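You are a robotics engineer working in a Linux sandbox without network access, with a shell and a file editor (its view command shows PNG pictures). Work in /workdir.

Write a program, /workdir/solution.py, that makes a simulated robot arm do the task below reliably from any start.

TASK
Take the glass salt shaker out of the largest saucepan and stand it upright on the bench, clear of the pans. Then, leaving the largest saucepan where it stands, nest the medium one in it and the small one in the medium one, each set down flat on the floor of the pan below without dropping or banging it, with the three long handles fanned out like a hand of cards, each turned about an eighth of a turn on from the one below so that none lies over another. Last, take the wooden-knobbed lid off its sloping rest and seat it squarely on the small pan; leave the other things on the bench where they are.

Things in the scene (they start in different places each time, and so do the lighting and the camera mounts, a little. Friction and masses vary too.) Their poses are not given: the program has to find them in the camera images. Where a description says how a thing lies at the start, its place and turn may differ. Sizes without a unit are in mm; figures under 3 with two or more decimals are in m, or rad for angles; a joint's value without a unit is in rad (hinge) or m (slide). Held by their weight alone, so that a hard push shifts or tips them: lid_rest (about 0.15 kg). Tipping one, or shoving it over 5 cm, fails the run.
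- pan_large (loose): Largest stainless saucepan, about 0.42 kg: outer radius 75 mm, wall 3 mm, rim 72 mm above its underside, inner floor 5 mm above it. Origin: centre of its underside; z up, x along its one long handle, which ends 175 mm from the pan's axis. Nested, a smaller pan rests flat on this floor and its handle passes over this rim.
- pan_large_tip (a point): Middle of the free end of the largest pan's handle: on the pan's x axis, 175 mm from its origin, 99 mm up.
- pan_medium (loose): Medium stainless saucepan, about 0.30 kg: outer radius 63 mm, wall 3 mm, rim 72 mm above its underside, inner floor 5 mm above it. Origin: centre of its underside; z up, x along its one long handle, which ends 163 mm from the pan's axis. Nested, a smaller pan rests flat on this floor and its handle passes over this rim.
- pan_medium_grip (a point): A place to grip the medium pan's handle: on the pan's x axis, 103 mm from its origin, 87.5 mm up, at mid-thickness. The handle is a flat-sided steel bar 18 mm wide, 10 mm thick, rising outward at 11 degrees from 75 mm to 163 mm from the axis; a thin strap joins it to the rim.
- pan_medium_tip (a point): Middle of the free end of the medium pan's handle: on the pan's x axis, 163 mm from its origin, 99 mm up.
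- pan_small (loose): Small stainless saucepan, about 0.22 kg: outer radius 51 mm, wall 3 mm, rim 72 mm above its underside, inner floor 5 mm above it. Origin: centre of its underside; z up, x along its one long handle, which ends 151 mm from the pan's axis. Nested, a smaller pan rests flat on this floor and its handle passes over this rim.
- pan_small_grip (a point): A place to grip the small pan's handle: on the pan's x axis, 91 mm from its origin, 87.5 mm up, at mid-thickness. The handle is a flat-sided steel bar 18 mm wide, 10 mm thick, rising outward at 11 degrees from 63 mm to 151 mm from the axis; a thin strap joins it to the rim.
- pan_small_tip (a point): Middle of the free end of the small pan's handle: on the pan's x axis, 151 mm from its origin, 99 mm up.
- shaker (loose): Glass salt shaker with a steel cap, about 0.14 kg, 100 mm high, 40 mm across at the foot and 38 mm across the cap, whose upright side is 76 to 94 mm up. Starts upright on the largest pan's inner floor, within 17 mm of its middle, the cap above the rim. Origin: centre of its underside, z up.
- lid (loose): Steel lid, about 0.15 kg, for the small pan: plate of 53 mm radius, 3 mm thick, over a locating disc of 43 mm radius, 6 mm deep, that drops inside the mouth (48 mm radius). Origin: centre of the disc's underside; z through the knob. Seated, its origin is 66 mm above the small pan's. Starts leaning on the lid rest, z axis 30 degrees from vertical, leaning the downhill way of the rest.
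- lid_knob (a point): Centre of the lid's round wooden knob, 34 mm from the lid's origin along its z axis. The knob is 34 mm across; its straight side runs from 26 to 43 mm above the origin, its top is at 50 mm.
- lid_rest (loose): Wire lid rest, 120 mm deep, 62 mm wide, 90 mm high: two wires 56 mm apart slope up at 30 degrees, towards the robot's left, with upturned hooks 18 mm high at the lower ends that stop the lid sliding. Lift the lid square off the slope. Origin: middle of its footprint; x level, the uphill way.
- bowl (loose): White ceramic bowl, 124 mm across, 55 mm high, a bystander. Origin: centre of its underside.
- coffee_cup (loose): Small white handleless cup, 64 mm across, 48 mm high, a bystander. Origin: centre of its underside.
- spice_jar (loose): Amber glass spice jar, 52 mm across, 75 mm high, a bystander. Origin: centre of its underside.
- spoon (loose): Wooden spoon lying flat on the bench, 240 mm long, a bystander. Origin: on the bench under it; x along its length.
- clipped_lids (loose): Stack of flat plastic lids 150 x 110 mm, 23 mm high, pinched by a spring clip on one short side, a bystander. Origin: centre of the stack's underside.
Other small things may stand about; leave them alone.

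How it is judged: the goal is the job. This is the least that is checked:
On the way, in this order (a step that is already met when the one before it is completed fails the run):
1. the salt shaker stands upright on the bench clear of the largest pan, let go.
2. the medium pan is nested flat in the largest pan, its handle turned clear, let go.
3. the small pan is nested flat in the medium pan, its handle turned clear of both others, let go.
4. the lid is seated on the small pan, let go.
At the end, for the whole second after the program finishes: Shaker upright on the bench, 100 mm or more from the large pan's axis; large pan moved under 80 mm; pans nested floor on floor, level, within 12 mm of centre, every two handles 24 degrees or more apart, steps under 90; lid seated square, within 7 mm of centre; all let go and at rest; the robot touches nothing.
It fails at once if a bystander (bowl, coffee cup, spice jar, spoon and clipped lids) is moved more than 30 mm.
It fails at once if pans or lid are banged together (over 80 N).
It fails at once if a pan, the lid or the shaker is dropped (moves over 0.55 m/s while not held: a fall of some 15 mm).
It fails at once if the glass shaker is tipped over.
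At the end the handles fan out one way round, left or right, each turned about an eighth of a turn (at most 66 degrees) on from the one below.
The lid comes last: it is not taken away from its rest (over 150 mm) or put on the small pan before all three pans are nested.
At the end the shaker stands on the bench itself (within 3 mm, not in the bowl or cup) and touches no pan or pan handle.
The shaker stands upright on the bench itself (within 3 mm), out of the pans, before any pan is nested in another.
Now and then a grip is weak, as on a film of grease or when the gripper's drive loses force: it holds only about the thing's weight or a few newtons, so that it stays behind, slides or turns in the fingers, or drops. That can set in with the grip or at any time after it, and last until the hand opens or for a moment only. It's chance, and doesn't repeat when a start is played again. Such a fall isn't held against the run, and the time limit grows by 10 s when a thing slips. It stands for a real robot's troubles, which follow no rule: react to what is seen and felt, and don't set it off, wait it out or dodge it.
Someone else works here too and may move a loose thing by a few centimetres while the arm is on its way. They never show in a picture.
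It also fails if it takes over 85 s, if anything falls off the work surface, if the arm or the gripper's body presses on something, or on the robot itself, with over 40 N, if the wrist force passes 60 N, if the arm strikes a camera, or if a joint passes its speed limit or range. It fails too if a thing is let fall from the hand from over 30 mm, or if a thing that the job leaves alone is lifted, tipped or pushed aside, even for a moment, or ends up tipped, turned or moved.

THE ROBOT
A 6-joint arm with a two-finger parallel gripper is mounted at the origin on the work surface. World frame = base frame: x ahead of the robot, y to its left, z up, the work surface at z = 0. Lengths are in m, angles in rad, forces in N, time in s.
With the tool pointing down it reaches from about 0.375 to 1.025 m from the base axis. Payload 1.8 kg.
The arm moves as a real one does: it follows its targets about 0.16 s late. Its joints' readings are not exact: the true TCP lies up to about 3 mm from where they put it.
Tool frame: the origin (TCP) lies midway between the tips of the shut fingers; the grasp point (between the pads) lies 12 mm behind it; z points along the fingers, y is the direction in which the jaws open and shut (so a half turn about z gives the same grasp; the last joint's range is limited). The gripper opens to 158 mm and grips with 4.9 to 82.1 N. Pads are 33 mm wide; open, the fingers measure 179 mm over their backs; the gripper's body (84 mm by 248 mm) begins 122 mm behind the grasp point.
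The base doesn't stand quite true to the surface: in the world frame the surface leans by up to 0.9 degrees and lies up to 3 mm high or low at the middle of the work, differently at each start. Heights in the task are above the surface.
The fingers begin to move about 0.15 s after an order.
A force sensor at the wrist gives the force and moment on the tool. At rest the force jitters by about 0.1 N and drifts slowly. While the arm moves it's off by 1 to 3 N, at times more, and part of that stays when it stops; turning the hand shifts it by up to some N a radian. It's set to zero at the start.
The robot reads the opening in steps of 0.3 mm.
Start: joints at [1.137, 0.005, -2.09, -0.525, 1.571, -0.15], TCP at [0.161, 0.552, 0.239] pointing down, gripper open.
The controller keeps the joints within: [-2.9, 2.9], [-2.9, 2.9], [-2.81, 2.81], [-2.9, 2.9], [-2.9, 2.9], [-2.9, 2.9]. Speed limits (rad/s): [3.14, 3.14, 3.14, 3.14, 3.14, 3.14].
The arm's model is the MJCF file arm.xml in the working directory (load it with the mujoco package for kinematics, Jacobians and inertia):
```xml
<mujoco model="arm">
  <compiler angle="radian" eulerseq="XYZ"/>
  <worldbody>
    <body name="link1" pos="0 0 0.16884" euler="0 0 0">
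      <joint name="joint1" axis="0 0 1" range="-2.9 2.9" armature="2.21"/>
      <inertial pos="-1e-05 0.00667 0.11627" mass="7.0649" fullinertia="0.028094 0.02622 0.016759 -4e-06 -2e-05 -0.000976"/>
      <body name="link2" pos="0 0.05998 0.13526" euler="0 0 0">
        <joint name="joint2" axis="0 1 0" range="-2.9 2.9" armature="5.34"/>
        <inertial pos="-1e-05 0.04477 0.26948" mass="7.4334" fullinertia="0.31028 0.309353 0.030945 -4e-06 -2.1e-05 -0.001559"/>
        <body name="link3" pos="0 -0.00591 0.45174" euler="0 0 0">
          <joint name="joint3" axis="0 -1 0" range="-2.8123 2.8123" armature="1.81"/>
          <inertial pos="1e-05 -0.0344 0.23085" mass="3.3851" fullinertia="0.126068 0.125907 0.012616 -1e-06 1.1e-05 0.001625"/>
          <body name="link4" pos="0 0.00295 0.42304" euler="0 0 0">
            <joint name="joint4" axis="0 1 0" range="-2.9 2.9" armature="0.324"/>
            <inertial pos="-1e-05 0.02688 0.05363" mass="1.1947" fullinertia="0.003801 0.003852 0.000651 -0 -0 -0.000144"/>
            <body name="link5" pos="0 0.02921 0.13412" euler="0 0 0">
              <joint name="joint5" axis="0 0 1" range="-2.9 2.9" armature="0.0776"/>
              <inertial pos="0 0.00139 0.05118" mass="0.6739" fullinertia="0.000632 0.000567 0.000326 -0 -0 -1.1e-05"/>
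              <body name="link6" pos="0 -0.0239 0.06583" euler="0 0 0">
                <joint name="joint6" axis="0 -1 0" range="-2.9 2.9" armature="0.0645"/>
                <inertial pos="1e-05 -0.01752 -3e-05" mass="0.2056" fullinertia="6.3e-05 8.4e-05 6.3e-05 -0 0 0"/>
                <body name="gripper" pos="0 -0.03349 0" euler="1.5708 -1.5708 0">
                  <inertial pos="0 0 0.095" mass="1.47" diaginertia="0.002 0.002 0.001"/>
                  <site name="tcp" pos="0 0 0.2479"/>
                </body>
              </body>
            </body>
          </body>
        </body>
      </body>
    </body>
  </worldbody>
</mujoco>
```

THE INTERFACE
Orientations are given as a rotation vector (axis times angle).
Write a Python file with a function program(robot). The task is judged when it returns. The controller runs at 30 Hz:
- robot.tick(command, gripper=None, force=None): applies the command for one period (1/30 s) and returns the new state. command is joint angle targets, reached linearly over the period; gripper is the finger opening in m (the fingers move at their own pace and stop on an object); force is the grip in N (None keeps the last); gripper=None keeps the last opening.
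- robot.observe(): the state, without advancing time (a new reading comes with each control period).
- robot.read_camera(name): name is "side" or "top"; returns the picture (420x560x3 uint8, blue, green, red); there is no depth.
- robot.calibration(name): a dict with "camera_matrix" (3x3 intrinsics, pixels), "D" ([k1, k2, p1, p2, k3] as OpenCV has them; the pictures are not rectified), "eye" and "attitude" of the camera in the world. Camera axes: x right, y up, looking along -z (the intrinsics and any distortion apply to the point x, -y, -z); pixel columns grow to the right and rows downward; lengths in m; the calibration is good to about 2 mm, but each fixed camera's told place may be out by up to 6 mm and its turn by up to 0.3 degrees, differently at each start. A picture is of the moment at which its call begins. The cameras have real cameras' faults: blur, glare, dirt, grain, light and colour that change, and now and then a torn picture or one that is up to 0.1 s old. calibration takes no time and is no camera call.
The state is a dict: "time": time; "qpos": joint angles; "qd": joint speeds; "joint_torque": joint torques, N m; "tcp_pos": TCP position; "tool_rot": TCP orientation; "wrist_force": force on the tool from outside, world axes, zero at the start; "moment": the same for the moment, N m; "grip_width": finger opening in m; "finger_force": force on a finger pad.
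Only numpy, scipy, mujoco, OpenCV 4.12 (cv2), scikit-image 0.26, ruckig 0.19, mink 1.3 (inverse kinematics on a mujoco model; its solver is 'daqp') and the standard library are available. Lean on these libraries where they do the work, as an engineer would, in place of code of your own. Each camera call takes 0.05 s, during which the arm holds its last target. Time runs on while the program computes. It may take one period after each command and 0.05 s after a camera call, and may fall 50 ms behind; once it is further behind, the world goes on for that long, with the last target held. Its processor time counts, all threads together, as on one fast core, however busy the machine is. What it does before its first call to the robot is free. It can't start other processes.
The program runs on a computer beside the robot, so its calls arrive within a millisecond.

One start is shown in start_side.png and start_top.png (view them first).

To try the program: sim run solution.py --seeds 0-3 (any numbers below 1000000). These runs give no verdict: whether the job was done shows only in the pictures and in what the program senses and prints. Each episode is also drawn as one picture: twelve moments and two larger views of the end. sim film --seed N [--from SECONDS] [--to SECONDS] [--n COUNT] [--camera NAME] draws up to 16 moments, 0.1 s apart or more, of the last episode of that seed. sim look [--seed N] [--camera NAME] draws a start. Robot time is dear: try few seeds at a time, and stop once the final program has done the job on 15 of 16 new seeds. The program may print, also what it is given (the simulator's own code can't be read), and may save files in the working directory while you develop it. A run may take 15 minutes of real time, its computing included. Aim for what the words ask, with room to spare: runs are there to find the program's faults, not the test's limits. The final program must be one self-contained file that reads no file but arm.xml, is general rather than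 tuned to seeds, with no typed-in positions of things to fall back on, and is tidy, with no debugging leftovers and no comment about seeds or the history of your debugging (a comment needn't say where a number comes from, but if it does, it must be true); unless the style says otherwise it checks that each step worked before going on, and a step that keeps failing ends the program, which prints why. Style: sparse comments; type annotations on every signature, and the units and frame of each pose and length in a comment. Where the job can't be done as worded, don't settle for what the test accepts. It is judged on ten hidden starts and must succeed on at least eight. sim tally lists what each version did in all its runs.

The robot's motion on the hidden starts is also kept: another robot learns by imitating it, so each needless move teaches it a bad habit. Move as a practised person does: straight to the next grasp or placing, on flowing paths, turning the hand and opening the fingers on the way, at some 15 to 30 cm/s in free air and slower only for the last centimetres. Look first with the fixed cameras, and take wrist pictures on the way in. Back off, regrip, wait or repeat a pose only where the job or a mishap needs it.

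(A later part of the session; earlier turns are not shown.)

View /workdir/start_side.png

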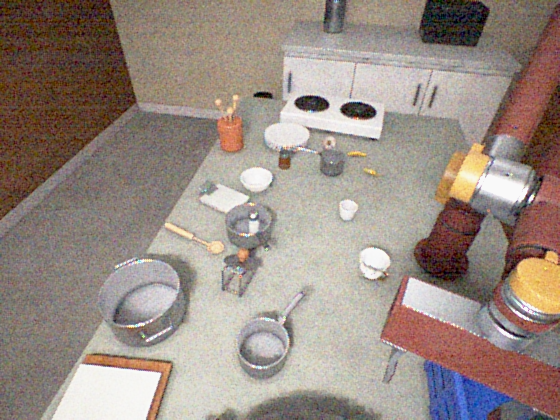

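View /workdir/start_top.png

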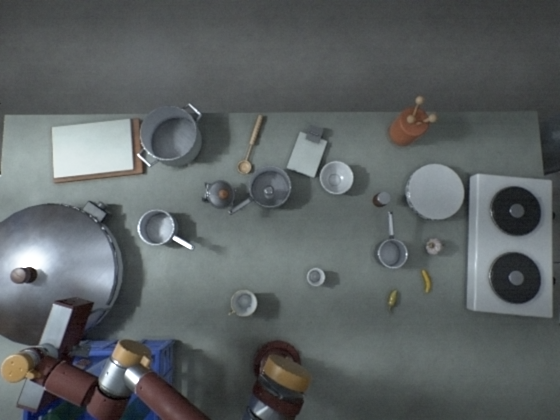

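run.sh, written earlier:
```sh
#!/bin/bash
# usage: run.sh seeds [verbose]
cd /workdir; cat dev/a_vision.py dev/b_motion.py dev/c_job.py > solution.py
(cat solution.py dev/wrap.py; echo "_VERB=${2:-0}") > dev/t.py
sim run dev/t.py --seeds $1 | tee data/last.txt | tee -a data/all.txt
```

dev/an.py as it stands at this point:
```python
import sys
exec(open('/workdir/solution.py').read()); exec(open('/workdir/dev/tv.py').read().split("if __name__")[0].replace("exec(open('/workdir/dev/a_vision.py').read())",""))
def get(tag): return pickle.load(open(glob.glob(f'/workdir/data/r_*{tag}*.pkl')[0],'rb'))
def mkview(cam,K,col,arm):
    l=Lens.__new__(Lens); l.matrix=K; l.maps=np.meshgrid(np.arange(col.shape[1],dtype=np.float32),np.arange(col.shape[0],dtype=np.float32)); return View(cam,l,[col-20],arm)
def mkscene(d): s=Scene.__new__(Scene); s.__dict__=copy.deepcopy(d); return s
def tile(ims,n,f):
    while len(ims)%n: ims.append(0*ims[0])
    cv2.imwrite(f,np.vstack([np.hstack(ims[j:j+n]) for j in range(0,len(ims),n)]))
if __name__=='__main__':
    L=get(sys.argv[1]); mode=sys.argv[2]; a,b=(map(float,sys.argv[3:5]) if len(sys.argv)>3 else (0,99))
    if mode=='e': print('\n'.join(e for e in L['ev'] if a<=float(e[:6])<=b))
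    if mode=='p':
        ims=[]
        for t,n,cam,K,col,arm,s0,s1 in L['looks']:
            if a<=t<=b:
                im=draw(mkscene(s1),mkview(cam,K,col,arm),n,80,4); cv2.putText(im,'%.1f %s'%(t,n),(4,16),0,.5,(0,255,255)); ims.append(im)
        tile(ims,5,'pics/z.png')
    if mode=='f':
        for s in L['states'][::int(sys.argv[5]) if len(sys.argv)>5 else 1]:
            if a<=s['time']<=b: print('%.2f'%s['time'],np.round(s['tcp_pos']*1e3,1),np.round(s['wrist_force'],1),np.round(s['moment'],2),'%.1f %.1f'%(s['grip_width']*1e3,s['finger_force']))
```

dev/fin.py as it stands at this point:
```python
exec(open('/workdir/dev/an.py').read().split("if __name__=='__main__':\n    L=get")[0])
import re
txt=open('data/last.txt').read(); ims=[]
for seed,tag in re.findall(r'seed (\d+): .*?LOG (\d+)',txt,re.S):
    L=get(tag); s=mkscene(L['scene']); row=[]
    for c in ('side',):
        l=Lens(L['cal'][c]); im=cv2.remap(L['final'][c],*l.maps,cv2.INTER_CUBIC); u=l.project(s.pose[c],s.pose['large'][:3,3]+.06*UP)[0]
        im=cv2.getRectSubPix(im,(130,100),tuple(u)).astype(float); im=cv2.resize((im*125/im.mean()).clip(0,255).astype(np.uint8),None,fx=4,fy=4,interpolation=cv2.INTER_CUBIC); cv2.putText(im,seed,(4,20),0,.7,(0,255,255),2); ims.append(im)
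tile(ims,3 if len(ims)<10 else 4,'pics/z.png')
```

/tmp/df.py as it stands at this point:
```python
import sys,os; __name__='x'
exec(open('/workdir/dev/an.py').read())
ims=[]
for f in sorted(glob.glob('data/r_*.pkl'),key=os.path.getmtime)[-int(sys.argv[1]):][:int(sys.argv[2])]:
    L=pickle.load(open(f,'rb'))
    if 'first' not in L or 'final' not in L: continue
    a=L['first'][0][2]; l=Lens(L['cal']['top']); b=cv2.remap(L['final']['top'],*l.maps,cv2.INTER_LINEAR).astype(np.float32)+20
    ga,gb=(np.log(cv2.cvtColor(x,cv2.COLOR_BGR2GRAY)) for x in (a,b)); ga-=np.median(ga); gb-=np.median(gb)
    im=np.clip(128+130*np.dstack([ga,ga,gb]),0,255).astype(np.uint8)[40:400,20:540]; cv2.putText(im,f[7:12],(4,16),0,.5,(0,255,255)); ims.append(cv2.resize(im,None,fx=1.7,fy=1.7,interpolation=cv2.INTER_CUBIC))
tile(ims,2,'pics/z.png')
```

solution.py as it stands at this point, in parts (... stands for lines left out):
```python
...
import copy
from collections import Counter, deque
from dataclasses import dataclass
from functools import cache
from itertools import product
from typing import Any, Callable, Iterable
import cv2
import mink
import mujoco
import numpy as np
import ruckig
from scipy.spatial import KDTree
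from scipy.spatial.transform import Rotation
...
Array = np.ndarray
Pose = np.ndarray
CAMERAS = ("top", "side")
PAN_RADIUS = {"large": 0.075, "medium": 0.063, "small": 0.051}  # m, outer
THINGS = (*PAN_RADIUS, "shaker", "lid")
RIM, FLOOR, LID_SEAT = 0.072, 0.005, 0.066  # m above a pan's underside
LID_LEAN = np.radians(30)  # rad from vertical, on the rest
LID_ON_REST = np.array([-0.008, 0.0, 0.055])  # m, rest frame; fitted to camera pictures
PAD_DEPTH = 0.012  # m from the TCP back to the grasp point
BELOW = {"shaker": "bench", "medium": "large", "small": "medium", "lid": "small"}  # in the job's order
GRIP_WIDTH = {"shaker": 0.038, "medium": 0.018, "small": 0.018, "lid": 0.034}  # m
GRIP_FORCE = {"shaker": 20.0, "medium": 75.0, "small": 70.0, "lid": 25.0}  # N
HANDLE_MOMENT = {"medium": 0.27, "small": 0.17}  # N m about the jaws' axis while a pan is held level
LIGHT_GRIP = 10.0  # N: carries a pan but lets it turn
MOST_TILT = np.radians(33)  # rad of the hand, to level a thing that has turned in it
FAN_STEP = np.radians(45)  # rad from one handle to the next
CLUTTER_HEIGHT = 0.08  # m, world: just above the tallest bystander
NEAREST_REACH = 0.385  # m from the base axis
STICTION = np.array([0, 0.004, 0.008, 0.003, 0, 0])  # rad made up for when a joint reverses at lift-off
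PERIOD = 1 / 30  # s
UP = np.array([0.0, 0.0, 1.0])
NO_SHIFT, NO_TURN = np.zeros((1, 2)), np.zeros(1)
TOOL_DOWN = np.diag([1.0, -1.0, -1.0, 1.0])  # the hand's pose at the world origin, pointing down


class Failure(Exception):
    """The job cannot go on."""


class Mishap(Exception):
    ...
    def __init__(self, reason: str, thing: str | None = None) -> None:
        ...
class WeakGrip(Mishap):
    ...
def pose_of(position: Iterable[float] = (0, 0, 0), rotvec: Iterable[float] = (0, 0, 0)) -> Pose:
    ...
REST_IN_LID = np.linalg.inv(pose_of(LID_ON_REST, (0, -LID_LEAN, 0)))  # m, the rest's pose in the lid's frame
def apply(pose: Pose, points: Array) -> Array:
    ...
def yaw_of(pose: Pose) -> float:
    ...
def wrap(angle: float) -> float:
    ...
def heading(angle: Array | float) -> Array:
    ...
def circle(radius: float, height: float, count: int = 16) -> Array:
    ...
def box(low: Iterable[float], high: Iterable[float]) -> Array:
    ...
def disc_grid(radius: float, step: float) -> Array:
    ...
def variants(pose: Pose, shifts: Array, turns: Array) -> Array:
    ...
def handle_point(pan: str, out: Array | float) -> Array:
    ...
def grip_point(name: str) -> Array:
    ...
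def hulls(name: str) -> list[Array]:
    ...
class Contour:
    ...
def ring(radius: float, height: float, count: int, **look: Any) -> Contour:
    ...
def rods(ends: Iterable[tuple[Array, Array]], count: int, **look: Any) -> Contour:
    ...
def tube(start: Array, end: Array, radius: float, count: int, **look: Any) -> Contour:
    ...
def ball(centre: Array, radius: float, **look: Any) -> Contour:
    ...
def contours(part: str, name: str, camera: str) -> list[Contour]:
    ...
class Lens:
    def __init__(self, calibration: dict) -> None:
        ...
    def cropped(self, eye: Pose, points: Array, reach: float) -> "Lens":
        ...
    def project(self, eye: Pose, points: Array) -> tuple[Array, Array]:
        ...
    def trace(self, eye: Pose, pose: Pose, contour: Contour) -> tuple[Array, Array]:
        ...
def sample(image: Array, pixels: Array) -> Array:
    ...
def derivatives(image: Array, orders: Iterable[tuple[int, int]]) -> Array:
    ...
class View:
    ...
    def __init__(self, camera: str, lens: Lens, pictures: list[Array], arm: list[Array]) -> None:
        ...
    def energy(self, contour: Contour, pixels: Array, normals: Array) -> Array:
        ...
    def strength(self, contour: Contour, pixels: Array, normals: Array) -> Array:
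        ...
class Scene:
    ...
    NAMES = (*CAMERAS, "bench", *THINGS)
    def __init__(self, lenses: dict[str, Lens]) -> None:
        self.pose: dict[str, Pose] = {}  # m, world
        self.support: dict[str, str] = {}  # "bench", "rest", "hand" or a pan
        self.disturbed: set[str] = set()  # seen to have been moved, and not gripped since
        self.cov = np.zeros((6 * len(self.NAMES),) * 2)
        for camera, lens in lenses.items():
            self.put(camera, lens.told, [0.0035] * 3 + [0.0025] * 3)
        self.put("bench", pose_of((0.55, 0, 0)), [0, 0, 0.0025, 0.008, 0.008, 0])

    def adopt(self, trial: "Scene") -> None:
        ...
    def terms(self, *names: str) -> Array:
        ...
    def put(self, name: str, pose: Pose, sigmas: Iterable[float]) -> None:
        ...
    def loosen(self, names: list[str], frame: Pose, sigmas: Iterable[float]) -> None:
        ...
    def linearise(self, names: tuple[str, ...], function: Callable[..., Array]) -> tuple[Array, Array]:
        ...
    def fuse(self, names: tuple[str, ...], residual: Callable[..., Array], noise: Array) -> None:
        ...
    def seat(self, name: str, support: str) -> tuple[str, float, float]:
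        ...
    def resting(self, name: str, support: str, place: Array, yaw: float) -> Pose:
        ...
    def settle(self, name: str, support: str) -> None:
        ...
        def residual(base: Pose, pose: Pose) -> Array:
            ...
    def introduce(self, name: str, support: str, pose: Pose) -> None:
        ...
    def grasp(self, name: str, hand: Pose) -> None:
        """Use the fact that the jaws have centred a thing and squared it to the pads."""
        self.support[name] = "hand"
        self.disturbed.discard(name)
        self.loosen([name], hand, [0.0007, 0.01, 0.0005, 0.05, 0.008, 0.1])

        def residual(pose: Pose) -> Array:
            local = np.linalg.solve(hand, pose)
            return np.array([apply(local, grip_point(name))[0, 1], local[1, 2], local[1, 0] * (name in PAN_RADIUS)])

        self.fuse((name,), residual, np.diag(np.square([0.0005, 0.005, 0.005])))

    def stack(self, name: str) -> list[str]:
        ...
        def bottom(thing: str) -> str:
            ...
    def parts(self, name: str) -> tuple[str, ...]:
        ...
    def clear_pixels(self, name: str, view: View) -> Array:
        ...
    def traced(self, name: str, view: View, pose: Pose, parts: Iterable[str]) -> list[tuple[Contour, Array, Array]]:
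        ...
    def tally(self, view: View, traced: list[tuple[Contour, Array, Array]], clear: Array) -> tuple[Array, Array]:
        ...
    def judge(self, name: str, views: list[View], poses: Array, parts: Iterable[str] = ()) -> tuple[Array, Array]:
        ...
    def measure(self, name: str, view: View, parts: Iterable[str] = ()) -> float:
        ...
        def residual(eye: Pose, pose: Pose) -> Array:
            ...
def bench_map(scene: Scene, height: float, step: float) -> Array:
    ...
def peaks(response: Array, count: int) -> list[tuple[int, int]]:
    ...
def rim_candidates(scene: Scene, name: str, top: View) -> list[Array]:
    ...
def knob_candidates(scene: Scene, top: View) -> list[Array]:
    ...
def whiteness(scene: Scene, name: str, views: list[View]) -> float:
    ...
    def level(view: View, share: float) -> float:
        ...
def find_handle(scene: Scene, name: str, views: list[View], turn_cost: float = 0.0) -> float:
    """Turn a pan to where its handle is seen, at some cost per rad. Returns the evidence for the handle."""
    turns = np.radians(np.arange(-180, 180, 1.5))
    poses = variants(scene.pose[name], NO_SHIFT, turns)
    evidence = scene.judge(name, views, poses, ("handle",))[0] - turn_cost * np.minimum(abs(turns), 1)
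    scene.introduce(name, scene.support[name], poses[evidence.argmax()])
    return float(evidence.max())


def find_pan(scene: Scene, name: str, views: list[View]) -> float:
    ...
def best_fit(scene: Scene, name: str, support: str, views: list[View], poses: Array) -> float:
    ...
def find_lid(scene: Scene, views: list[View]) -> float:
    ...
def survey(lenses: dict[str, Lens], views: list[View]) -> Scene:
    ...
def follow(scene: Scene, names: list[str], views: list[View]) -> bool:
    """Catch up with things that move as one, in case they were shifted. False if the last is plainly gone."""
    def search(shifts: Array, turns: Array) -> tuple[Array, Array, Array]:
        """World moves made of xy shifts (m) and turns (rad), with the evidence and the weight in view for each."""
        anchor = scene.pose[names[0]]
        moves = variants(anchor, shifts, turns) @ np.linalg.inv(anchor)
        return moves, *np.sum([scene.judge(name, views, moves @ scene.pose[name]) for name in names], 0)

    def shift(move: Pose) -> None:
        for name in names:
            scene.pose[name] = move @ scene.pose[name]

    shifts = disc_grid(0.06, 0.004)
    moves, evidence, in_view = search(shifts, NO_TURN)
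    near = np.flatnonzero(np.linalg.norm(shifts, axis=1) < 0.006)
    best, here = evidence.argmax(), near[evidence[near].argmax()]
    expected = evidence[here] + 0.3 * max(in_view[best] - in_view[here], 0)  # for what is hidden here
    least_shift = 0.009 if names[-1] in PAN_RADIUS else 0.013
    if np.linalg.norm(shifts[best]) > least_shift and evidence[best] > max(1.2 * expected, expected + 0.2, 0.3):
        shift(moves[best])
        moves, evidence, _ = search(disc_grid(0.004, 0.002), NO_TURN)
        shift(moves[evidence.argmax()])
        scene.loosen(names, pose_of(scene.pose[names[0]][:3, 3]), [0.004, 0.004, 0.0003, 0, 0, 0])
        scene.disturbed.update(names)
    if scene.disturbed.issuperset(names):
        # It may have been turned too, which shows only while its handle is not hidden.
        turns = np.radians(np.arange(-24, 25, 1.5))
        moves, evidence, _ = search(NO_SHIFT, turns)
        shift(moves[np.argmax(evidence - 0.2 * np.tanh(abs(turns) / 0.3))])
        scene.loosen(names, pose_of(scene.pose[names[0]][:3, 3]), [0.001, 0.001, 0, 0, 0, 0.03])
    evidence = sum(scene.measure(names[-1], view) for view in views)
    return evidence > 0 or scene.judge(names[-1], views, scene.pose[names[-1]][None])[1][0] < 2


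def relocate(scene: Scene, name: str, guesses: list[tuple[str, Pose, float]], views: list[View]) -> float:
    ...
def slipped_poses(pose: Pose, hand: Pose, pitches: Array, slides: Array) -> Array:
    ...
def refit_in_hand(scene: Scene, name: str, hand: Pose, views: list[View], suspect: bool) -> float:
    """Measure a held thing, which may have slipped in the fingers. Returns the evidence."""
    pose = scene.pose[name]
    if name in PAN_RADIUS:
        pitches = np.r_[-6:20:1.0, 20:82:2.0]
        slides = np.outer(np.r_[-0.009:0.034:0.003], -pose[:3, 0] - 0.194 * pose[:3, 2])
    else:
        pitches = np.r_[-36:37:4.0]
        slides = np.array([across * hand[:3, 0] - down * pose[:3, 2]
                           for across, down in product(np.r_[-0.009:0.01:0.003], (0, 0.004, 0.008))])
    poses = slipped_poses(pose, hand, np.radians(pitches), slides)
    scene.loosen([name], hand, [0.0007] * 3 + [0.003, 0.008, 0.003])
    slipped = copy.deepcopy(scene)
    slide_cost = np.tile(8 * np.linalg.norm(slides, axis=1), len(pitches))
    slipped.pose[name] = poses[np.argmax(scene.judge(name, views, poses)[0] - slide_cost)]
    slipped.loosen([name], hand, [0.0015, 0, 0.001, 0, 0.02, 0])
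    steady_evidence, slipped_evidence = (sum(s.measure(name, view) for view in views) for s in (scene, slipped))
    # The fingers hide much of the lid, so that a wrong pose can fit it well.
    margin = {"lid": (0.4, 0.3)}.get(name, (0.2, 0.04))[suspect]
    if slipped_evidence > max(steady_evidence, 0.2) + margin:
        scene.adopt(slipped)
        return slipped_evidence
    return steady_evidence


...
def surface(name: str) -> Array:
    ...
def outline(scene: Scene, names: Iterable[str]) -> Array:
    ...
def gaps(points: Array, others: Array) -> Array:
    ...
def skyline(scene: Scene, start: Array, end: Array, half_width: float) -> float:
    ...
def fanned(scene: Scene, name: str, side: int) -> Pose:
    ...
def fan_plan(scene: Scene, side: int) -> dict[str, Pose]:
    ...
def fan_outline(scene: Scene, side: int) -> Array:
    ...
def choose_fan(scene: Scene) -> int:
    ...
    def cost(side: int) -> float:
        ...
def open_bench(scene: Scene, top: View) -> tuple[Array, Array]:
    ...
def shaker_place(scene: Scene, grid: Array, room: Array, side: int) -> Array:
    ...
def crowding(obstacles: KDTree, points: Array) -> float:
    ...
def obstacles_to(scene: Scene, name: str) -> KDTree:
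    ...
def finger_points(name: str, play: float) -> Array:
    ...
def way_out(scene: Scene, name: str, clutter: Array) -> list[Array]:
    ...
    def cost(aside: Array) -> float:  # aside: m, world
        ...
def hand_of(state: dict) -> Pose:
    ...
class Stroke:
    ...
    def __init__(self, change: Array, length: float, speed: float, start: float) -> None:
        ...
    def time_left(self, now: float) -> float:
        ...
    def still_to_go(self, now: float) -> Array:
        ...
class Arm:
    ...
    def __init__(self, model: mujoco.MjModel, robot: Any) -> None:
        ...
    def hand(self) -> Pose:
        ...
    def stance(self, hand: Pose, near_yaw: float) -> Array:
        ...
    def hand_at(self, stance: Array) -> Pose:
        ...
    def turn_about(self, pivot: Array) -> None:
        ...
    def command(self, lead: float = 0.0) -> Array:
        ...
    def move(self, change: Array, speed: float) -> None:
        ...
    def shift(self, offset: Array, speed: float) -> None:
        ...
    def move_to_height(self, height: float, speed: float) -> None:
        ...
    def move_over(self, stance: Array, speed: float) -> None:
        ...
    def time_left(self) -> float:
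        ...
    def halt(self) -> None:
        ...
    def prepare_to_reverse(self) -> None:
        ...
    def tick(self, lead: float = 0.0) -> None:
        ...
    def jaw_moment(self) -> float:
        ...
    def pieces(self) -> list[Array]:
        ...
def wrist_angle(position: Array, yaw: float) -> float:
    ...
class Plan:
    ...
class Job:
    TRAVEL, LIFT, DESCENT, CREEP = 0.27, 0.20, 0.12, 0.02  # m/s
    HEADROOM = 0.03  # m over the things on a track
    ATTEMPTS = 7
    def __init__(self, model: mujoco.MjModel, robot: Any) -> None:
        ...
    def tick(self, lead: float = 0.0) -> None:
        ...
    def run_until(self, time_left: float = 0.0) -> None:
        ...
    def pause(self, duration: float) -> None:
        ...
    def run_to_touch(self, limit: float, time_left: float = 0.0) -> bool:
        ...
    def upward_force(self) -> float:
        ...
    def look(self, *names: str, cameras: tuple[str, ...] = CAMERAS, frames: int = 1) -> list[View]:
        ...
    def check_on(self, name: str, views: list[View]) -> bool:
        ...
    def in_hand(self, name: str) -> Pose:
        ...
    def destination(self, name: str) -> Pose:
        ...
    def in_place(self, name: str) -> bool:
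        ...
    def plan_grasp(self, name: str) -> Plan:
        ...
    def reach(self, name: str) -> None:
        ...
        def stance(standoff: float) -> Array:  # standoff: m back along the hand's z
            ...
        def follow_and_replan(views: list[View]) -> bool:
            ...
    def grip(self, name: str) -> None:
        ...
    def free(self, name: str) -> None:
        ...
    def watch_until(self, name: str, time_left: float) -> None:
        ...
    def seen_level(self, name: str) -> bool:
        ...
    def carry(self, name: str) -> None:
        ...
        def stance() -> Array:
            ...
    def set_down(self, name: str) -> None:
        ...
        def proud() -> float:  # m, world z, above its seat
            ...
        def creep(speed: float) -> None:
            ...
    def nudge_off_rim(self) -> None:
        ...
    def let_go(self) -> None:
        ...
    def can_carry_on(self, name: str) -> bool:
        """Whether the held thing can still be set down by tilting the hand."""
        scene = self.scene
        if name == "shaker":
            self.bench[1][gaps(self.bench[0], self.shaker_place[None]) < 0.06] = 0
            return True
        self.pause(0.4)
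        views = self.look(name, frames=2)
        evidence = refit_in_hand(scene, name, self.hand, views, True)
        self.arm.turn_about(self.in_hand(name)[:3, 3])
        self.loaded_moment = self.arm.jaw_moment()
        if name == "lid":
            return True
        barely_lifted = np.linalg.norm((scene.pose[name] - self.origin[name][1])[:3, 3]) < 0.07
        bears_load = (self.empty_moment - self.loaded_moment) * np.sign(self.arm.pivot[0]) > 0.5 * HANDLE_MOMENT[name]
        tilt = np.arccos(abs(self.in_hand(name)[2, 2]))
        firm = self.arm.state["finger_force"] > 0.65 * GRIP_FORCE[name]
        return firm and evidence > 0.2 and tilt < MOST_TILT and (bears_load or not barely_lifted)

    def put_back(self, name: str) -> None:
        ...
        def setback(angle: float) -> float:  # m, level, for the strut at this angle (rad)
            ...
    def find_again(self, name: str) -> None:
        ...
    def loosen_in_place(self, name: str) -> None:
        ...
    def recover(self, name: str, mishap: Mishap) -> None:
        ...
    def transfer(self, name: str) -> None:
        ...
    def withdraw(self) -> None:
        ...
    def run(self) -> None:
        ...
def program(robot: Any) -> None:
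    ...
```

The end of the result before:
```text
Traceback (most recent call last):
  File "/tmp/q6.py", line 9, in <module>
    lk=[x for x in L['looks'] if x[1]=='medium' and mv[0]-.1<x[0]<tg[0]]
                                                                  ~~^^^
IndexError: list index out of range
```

```bash
cd /workdir && sed -i 's/^    lk=\[x for x in L\[.looks.\] if x\[1\]==.medium. and mv/    if not tg: continue\n&/' /tmp/q6.py && OPENBLAS_NUM_THREADS=1 python /tmp/q6.py
```

```text
44333 true turn 0.3 ['yaw err -0.0 grip err 0.9', 'yaw err -2.6 grip err 5.5']
48919 true turn -0.3 ['yaw err -0.1 grip err 0.6', 'yaw err 0.1 grip err 0.6']
70624 true turn -0.5 ['yaw err 0.1 grip err 0.6', 'yaw err 0.4 grip err 0.2']
01652 true turn 0.2 ['yaw err 0.0 grip err 0.9', 'yaw err -0.4 grip err 1.4']
02199 true turn -0.7 ['yaw err -0.0 grip err 0.8', 'yaw err 0.2 grip err 0.5']
27888 true turn -0.1 ['yaw err 0.0 grip err 0.7', 'yaw err -0.2 grip err 0.9']
57894 true turn 0.4 ['yaw err 0.0 grip err 0.7', 'yaw err 0.3 grip err 0.7']
83948 true turn 0.4 ['yaw err -0.1 grip err 0.7', 'yaw err -0.0 grip err 0.8']
48253 true turn 12.3 ['yaw err -11.2 grip err 17.8', 'yaw err -12.1 grip err 19.2']
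[[ 96.66  99.66 102.66 105.66 108.66 111.66 114.66 117.66 120.66 123.66 126.66 129.66 132.66 135.66 138.66 141.66 144.66 147.66 150.66 153.66 156.66 159.66 162.66 165.66 168.66 171.66 174.66 177.66
  180.66 183.66 186.66 189.66 192.66 195.66 198.66 201.66 204.66 207.66 210.66 213.66]
 [ -0.61  -0.54  -0.6   -0.7   -0.52  -0.58  -0.51  -0.47  -0.4   -0.31  -0.21  -0.2   -0.02   0.25   0.35   0.08  -0.17  -0.06   0.     0.02  -0.12  -0.21  -0.24  -0.17  -0.11   0.05   0.15   0.15
   -0.16   0.14   0.4    0.29  -0.08  -0.22  -0.06  -0.07  -0.09  -0.25  -0.3   -0.29]]
```

```bash
cd /workdir && python - <<'E'
def sub(s,a,b):
    assert s.count(a)==1,(s.count(a),a); return s.replace(a,b)
p='dev/a_vision.py'; s=open(p).read()
s=sub(s,"""        self.disturbed: set[str] = set()  # seen to have been moved, and not gripped since
""","")
s=sub(s,"""        self.disturbed.discard(name)
""","")
a=s.index("        moves, evidence, _ = search(disc_grid(0.004, 0.002), NO_TURN)"); b=s.index("    evidence = sum(scene.measure(names[-1], view)")
s=s[:a]+"""        shifts, turns = disc_grid(0.004, 0.002), np.radians(np.arange(-24, 25, 2))
        moves, evidence, _ = search(shifts, turns)
        # A hidden handle says nothing of a turn, so a turn has to show plainly.
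        shift(moves[np.argmax(evidence - 0.3 * np.tile(np.tanh(abs(turns) / 0.1), len(shifts)))])
        scene.loosen(names, pose_of(scene.pose[names[0]][:3, 3]), [0.004, 0.004, 0.0003, 0, 0, 0.03])
"""+s[b:]
s=sub(s,"NO_SHIFT, NO_TURN = np.zeros((1, 2)), np.zeros(1)\n","NO_TURN = np.zeros(1)\n")
s=sub(s,"variants(scene.pose[name], NO_SHIFT, turns)","variants(scene.pose[name], np.zeros((1, 2)), turns)")
open(p,'w').write(s)
E
cat dev/a_vision.py dev/b_motion.py dev/c_job.py > solution.py; sed -i 's/NO_SHIFT/np.zeros((1,2))/' /tmp/q6.py; OPENBLAS_NUM_THREADS=1 python /tmp/q6.py | head -9
dev/run.sh 305 0 "small=('go',.25,.1,6.)"; T=$(grep LOG data/last.txt | awk '{print $2}'); python dev/an.py $T e 22 40 | grep -v 'follow\|medium\|lid'; python dev/an.py $T p 24.5 30
```

View /workdir/pics/z.png

```text
44333 true turn 0.3 ['yaw err 0.0 grip err 0.9', 'yaw err -0.6 grip err 1.4']
48919 true turn -0.3 ['yaw err -0.0 grip err 0.5', 'yaw err 0.1 grip err 0.6']
70624 true turn -0.5 ['yaw err 0.1 grip err 0.6', 'yaw err 0.2 grip err 0.4']
01652 true turn 0.2 ['yaw err -0.3 grip err 1.3', 'yaw err -0.4 grip err 1.5']
02199 true turn -0.7 ['yaw err -0.0 grip err 0.8', 'yaw err 0.0 grip err 0.7']
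27888 true turn -0.1 ['yaw err 0.0 grip err 0.7', 'yaw err -0.1 grip err 0.8']
57894 true turn 0.4 ['yaw err 0.0 grip err 0.7', 'yaw err 0.1 grip err 0.8']
83948 true turn 0.4 ['yaw err -0.1 grip err 0.7', 'yaw err -0.0 grip err 0.8']
48253 true turn 12.3 ['yaw err -11.9 grip err 18.0', 'yaw err -11.9 grip err 18.5']
seed 305: ran (53.14 s, 1.09 s of it while the program computed)
  peaks (forces smoothed over 0.04 s; joint_speed as a share of its limit): {'wrist_N': 13.3, 'joint_speed': 0.47}; upsets: ['pan_medium was moved 32 mm at 9.6 s']
  printed:
    small: it turned in the fingers
    small: it turned in the fingers
    done
    LOG 757855665390
      7.70   settle shaker [-143.2   44.5    1.2] [ 0.2 -0. ]
      9.90   follow ['medium'] True [-11.6  28.9  -0.2] MOVED 132 ms
     14.95   refit medium False 0.83 [-5.   1.3 -3.2] [-0.1 -0.3 -0.3] !!
     17.07   settle medium [ 0.8  0.1 -1.5] [0.2 0. ]
     23.40 !! inject small
     23.43 !! force small 6.1
     23.47 > seen_level small
     23.58 !! force small 70.0
     23.63 !! seen_level it turned in the fingers
     23.63 !! carry it turned in the fingers
     24.23   refit small True 1.26 [ 36.8  -0.8 -24.1] [ -0.  -19.9   0.2] !!
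     24.27 > seen_level small
     26.63   refit small True 0.88 [ 37.5  -0.7 -48.8] [ -0.1 -29.9   0. ] !!
     26.69 !! carry it turned in the fingers
     27.29   refit small True 0.83 [ 0.1 -0.1  0.4] [-0.   0.2 -0.1] !!
     27.29 > put_back small
     36.84 !! relocate small bench 2.46 [0.5   0.397 0.007] -149
     41.14 > seen_level small
     43.59   settle small [ 0.6 -0.9  0.1] [ 0.2 -0.1]
     50.44   settle lid [ 0.2 -0.4 -2.4] [ 0.1 -0. ]
     51.74 end
seed 305 drawn, picture: /workdir/pics/film_98_305.png
1 run
 23.40 !! inject small
 23.43 !! force small 6.1
 23.47 > seen_level small
 23.58 !! force small 70.0
 23.63 !! seen_level it turned in the fingers
 23.63 !! carry it turned in the fingers
 23.63 > recover small
 23.63 > can_carry_on small
 24.23    measure small hand top ev 0.39/1.95 d [-3.9  1.9 -0.5] [ 0.1 -0.4 -0.4] cam [ 1.5 -0.8 -0.9]
 24.23    measure small hand side ev -0.38/1.34 d [0. 0. 0.] [0. 0. 0.] cam [0. 0. 0.]
 24.23    measure small hand top ev 0.62/1.66 d [ 0.6 -1.   0.4] [-0.   0.3 -0. ] cam [ 0.2  0.2 -0.1]
 24.23    measure small hand side ev 0.64/1.82 d [-0.2  1.9 -1.4] [ 0.  -1.3  0.2] cam [-0.6  0.1  0.2]
 24.23   refit small True 1.26 [ 36.8  -0.8 -24.1] [ -0.  -19.9   0.2] !!
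 24.23 > carry small
 24.27 > seen_level small
 26.63    measure small hand top ev 0.84/2.00 d [-1.  -0.8 -0.8] [ 0.  -0.2 -0.1] cam [ 0.5  0.  -0.2]
 26.63    measure small hand side ev -0.21/0.98 d [0. 0. 0.] [0. 0. 0.] cam [0. 0. 0.]
 26.63    measure small hand top ev 0.79/2.17 d [ 0.3 -0.4  0.6] [-0.   0.4  0. ] cam [-0.1  0.  -0.3]
 26.63    measure small hand side ev 0.08/1.96 d [ 0.3  0.7 -0.7] [-0.  -0.3  0. ] cam [0.  0.2 0.1]
 26.63   refit small True 0.88 [ 37.5  -0.7 -48.8] [ -0.1 -29.9   0. ] !!
 26.69 !! carry it turned in the fingers
 26.69 > recover small
 26.69 > can_carry_on small
 27.29    measure small hand top ev 0.78/2.17 d [ 0.  -0.2  0.4] [-0.   0.2 -0.1] cam [-0.1 -0.  -0.3]
 27.29    measure small hand side ev 0.05/1.95 d [0. 0. 0.] [0. 0. 0.] cam [0. 0. 0.]
 27.29    measure small hand top ev 0.80/2.16 d [-0.1 -0.8  0.4] [-0.   0.3 -0. ] cam [-0.  -0.  -0.2]
 27.29    measure small hand side ev 0.07/1.95 d [0. 0. 0.] [0. 0. 0.] cam [0. 0. 0.]
 27.29   refit small True 0.83 [ 0.1 -0.1  0.4] [-0.   0.2 -0.1] !!
 27.29 > put_back small
 34.89 > let_go
 35.09 > find_again small
 36.79    measure small bench top ev 0.80/1.06 d [0.  1.8 0. ] [ 0.  -0.  -0.8] cam [ 0. -0. -0.]
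 36.79    measure small bench side ev 1.65/3.49 d [ 0.8 -1.2  0.2] [-0.  -0.   0.1] cam [-0.1  0.1 -0.1]
 36.84    measure small bench top ev 0.81/1.06 d [0.1 2.1 0. ] [ 0. -0.  0.] cam [ 0.  0. -0.]
 36.84    measure small bench side ev 1.66/3.49 d [ 0.7 -1.2  0.2] [-0.  -0.   0.1] cam [-0.1  0.  -0.1]
 36.84 !! relocate small bench 2.46 [0.5   0.397 0.007] -149
 36.84 > reach small
 37.04    measure small bench top ev 0.78/1.07 d [-0.1  0.2  0. ] [-0.  -0.  -0.1] cam [ 0.   0.  -0.1]
 37.04    measure small bench side ev 1.64/3.47 d [ 0.1 -0.1  0.2] [-0.  -0.   0.3] cam [-0.1  0.1 -0. ]
 37.29    measure small bench side ev 1.61/3.43 d [ 0.1 -0.1  0.1] [-0.   0.   0.1] cam [ 0.  -0.1 -0.2]
 37.79 > grip small
 38.41    measure small hand side ev 1.57/3.26 d [ 0.3 -0.1  0.3] [ 0.   0.1 -0. ] cam [-0.1  0.2 -0.1]
 38.41 > carry small
```

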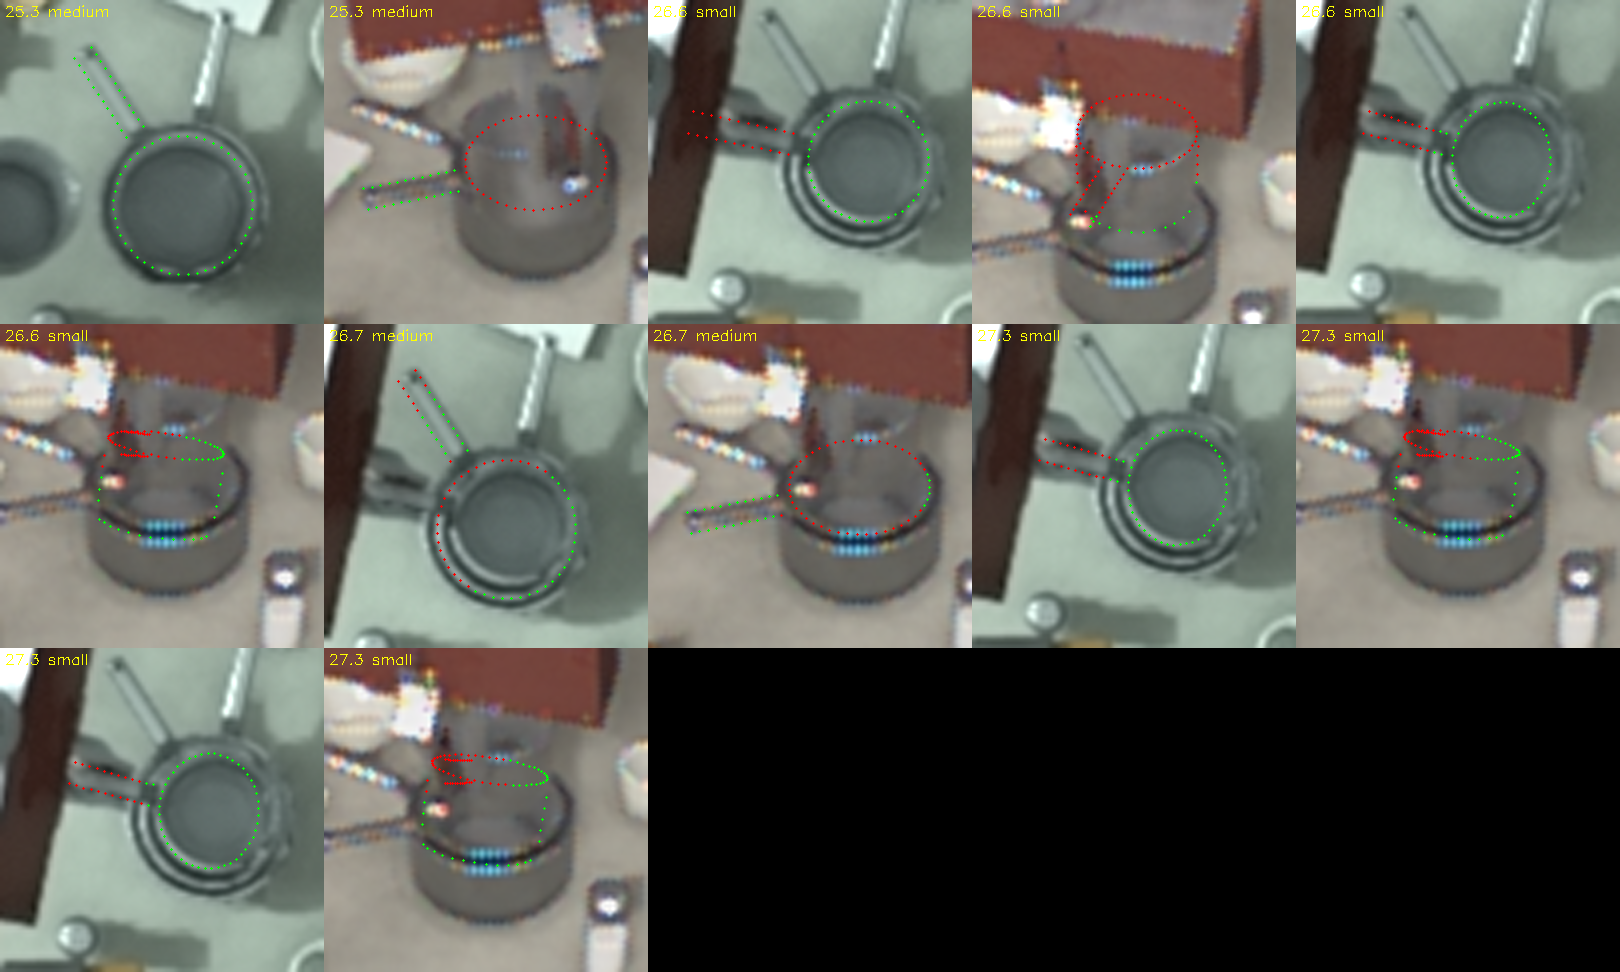

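```bash
cd /workdir && python - <<'E'
def sub(s,a,b):
    assert s.count(a)==1,(s.count(a),a); return s.replace(a,b)
p='dev/a_vision.py'; s=open(p).read()
s=sub(s,"""    slide_cost = np.tile(8 * np.linalg.norm(slides, axis=1), len(pitches))
    slipped.pose[name] = poses[np.argmax(scene.judge(name, views, poses)[0] - slide_cost)]
""","""    # The larger a slip, the more evidence it takes.
    cost = np.add.outer(0.5 * abs(np.radians(pitches)), 8 * np.linalg.norm(slides, axis=1)).ravel()
    best = np.argmax(scene.judge(name, views, poses)[0] - cost)
    slipped.pose[name] = poses[best]
""")
s=sub(s,"""    margin = {"lid": (0.4, 0.3)}.get(name, (0.2, 0.04))[suspect]
""","""    margin = cost[best] + {"lid": (0.3, 0.15)}.get(name, (0.12, 0.0))[suspect]
""")
open(p,'w').write(s)
p='dev/c_job.py'; s=open(p).read()
s=sub(s,"""        self.loaded_moment = self.arm.jaw_moment()
        if name == "lid":""","""        self.loaded_moment, self.grip_faltered = self.arm.jaw_moment(), False
        if name == "lid":""")
open(p,'w').write(s)
E
cat dev/a_vision.py dev/b_motion.py dev/c_job.py > solution.py
cat > /tmp/q7.py <<'E'
import sys,os,re; __name__='x'
exec(open('/workdir/dev/an.py').read())
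np.set_printoptions(linewidth=200,suppress=True,precision=1)
n=0
for f in sorted(glob.glob('data/r_*.pkl'),key=os.path.getmtime):
    L=pickle.load(open(f,'rb'))
    for e in L['ev']:
        if ' refit ' not in e: continue
        t=float(e[:6]); name,su=e.split()[2:4]
        lk=[x for x in L['looks'] if x[1]==name and x[7]['support'][name]=='hand' and t-.09<x[0]<t+.01]
        if not lk: continue
        g=lk[:len(lk)//2]; V=[mkview(*x[2:6]) for x in g]; st=[s for s in L['states'] if s['time']<=t][-1]; out=[]
        for sus in (False,True):
            s=mkscene(g[0][6]); a=s.pose[name].copy(); r=refit_in_hand(s,name,hand_of(st),V,sus); d=np.linalg.solve(a,s.pose[name]); out.append((r,d[:3,3]*1e3,np.degrees(cv2.Rodrigues(d[:3,:3])[0].ravel())))
        n+=1
        if '!!' in e or any(abs(o[2]).max()>2 or np.linalg.norm(o[1])>5 for o in out): print(f[7:12],e[:75].ljust(76),' | '.join('%.2f %s %.0f'%(o[0],o[1],np.linalg.norm(o[2])) for o in out))
print(n)
E
OPENBLAS_NUM_THREADS=1 python /tmp/q7.py
```

```text
44333  23.02   refit small False 0.79 [-7.  -0.2  0.1] [ 0.2  1.  -0. ] !!         0.79 [-7.4 -0.4  0.2] 1 | 0.79 [-7.4 -0.4  0.2] 1
48919  13.81   refit medium False 0.39 [ 7.   0.9 -3.6] [ 0.  -1.  -0.2] !!        0.39 [ 7.3  1.2 -4.1] 1 | 0.39 [ 7.3  1.2 -4.1] 1
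94371  13.13   refit medium True 1.93 [ 60.4   0.5 -43.1] [  0.1 -32.1  -0. ] !!   1.93 [ 60.4   0.7 -43. ] 32 | 1.93 [ 60.4   0.7 -43. ] 32
94371  16.33   refit medium True -1.21 [-0. -0.  0.] [0. 0. 0.] !!                 -1.21 [-0. -0.  0.] 0 | -1.21 [-0. -0.  0.] 0
94371  40.31   refit small True 0.27 [ 48.2  -0.7 -33.8] [ -0.  -27.4   0.1] !!    -1.00 [ 0. -0.  0.] 0 | -1.00 [ 0. -0.  0.] 0
94371  42.17   refit small True -0.22 [ 0. -0.  0.] [0. 0. 0.] !!                  -0.22 [ 0. -0.  0.] 0 | -0.22 [ 0. -0.  0.] 0
94371  52.08   refit lid True 0.23 [ 3.5  0.  -9.4] [ 0.  -3.5 -0. ] !!            0.38 [ 3.4 -0.4 -1.8] 0 | 0.38 [ 3.4 -0.4 -1.8] 0
05660  12.57   refit medium True 0.93 [145.9  -0.6 -47.1] [ -0.1 -67.8   0.1] !!   0.07 [0.7 1.3 1.8] 0 | 0.85 [142.5  -0.5 -45.6] 66
05660  33.22   refit small True 0.27 [ 79.5  -0.5 -41.7] [ -0.1 -41.7   0. ] !!    -1.14 [-0. -0.  0.] 0 | -1.14 [-0. -0.  0.] 0
05660  48.31   refit small True 0.41 [ 2.8  0.1 -0.9] [ 0.  -0.4 -0. ] !!          0.42 [ 2.9  0.1 -0.9] 0 | 0.42 [ 2.9  0.1 -0.9] 0
05660  51.11   refit small False 0.12 [ 3.5 -2.5 -6.9] [ 0.3 -1.6  0.1] !!         0.21 [ 5.6 -2.6 -6.7] 2 | 0.21 [ 5.6 -2.6 -6.7] 2
05660  53.88   refit small True 0.51 [-1.2  0.2 -0.7] [ 0.1 -0.2  0.1] !!          0.50 [-1.2  0.2 -0.8] 0 | 0.55 [-2.1  0.7 -2. ] 1
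05660  57.11   refit small True 0.39 [ 52.9   1.3 -41.4] [  0.  -32.3  -0. ] !!    -0.46 [-0.1 -0.3  0.2] 0 | -0.46 [-0.1 -0.3  0.2] 0
68830  13.98   refit medium True 1.29 [  8.7  -0.3 -13. ] [-0.1 -6.7 -0. ] !!      1.29 [  8.7  -0.4 -13. ] 7 | 1.29 [  8.7  -0.4 -13. ] 7
02199  22.76   refit small False 0.51 [-5.8 -0.1 -5.6] [-0.  -2.2  0. ] !!         0.29 [-5.3  0.1 -3.2] 1 | 0.51 [-5.9 -0.1 -5.6] 2
26943  23.07   refit small True 0.87 [105.5  -0.  -29.9] [ -0.  -49.4   0. ] !!    0.87 [105.5   0.  -29.8] 49 | 0.87 [105.5   0.  -29.8] 49
26943  32.66   refit small False 1.36 [-0.6  0.2 -1.2] [ 0.  -0.3 -0. ]            1.36 [-0.5  0.2 -1.5] 0 | 1.39 [ 4.   0.  -4.4] 3
27888  23.98   refit small True -0.79 [-0. -0.  0.] [0. 0. 0.] !!                  -0.79 [-0. -0.  0.] 0 | -0.79 [-0. -0.  0.] 0
59891  15.24   refit medium True 0.68 [ 0.7  0.  -8.4] [ 0.  -4.2  0. ] !!         0.68 [ 0.7 -0.  -8.4] 4 | 0.68 [ 0.7 -0.  -8.4] 4
59891  17.04   refit medium True 1.86 [10.6  1.6 -4.7] [ 0.  -3.3 -0.2] !!         1.86 [10.2  2.  -4.4] 3 | 1.86 [10.2  2.  -4.4] 3
59891  18.41   refit medium False 1.16 [-1.5  0.4  0.5] [-0.   0.3 -0.1]           1.16 [-1.7  0.6  0.5] 0 | 1.22 [-5.9  0.1  2.2] 1
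87659  14.68   refit medium False 0.92 [-3.4 -2.   1. ] [-0.1  0.1  0.3] !!        0.93 [-3.3 -2.6  1.2] 0 | 0.93 [-3.3 -2.6  1.2] 0
87659  26.17   refit small True 0.96 [ 16.9  -0.7 -18. ] [ -0.  -11.3   0.1] !!    0.96 [ 16.9  -1.  -18.1] 11 | 0.96 [ 16.9  -1.  -18.1] 11
87659  28.87   refit small True 0.49 [ 2.  -0.3  0.5] [-0.1 -0.7 -0.1] !!          0.49 [ 2.1 -0.5  0.5] 1 | 0.49 [ 2.1 -0.5  0.5] 1
48253  23.48   refit medium False 0.81 [-4.7  1.5 -2. ] [-0.   0.1 -0.2] !!        0.81 [-4.7  2.  -2.2] 0 | 0.81 [-4.7  2.  -2.2] 0
48253  24.09   refit medium False 0.68 [ 0.3  0.5 -2.1] [-0.1 -0.7 -0.2]           0.84 [ 0.6  0.3 -5.6] 2 | 0.84 [ 0.6  0.3 -5.6] 2
75785  14.95   refit medium False 0.83 [-5.   1.3 -3.2] [-0.1 -0.3 -0.3] !!        0.83 [-4.8  1.8 -3.4] 1 | 0.83 [-4.8  1.8 -3.4] 1
75785  24.23   refit small True 1.26 [ 36.8  -0.8 -24.1] [ -0.  -19.9   0.2] !!    1.26 [ 36.7  -1.1 -24.3] 20 | 1.26 [ 36.7  -1.1 -24.3] 20
75785  26.63   refit small True 0.88 [ 37.5  -0.7 -48.8] [ -0.1 -29.9   0. ] !!    0.64 [-1.1  1.1 -0.8] 0 | 0.64 [-1.1  1.1 -0.8] 0
75785  27.29   refit small True 0.83 [ 0.1 -0.1  0.4] [-0.   0.2 -0.1] !!          0.83 [ 0.1 -0.1  0.5] 0 | 0.87 [1.  0.  3.3] 1
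101
```

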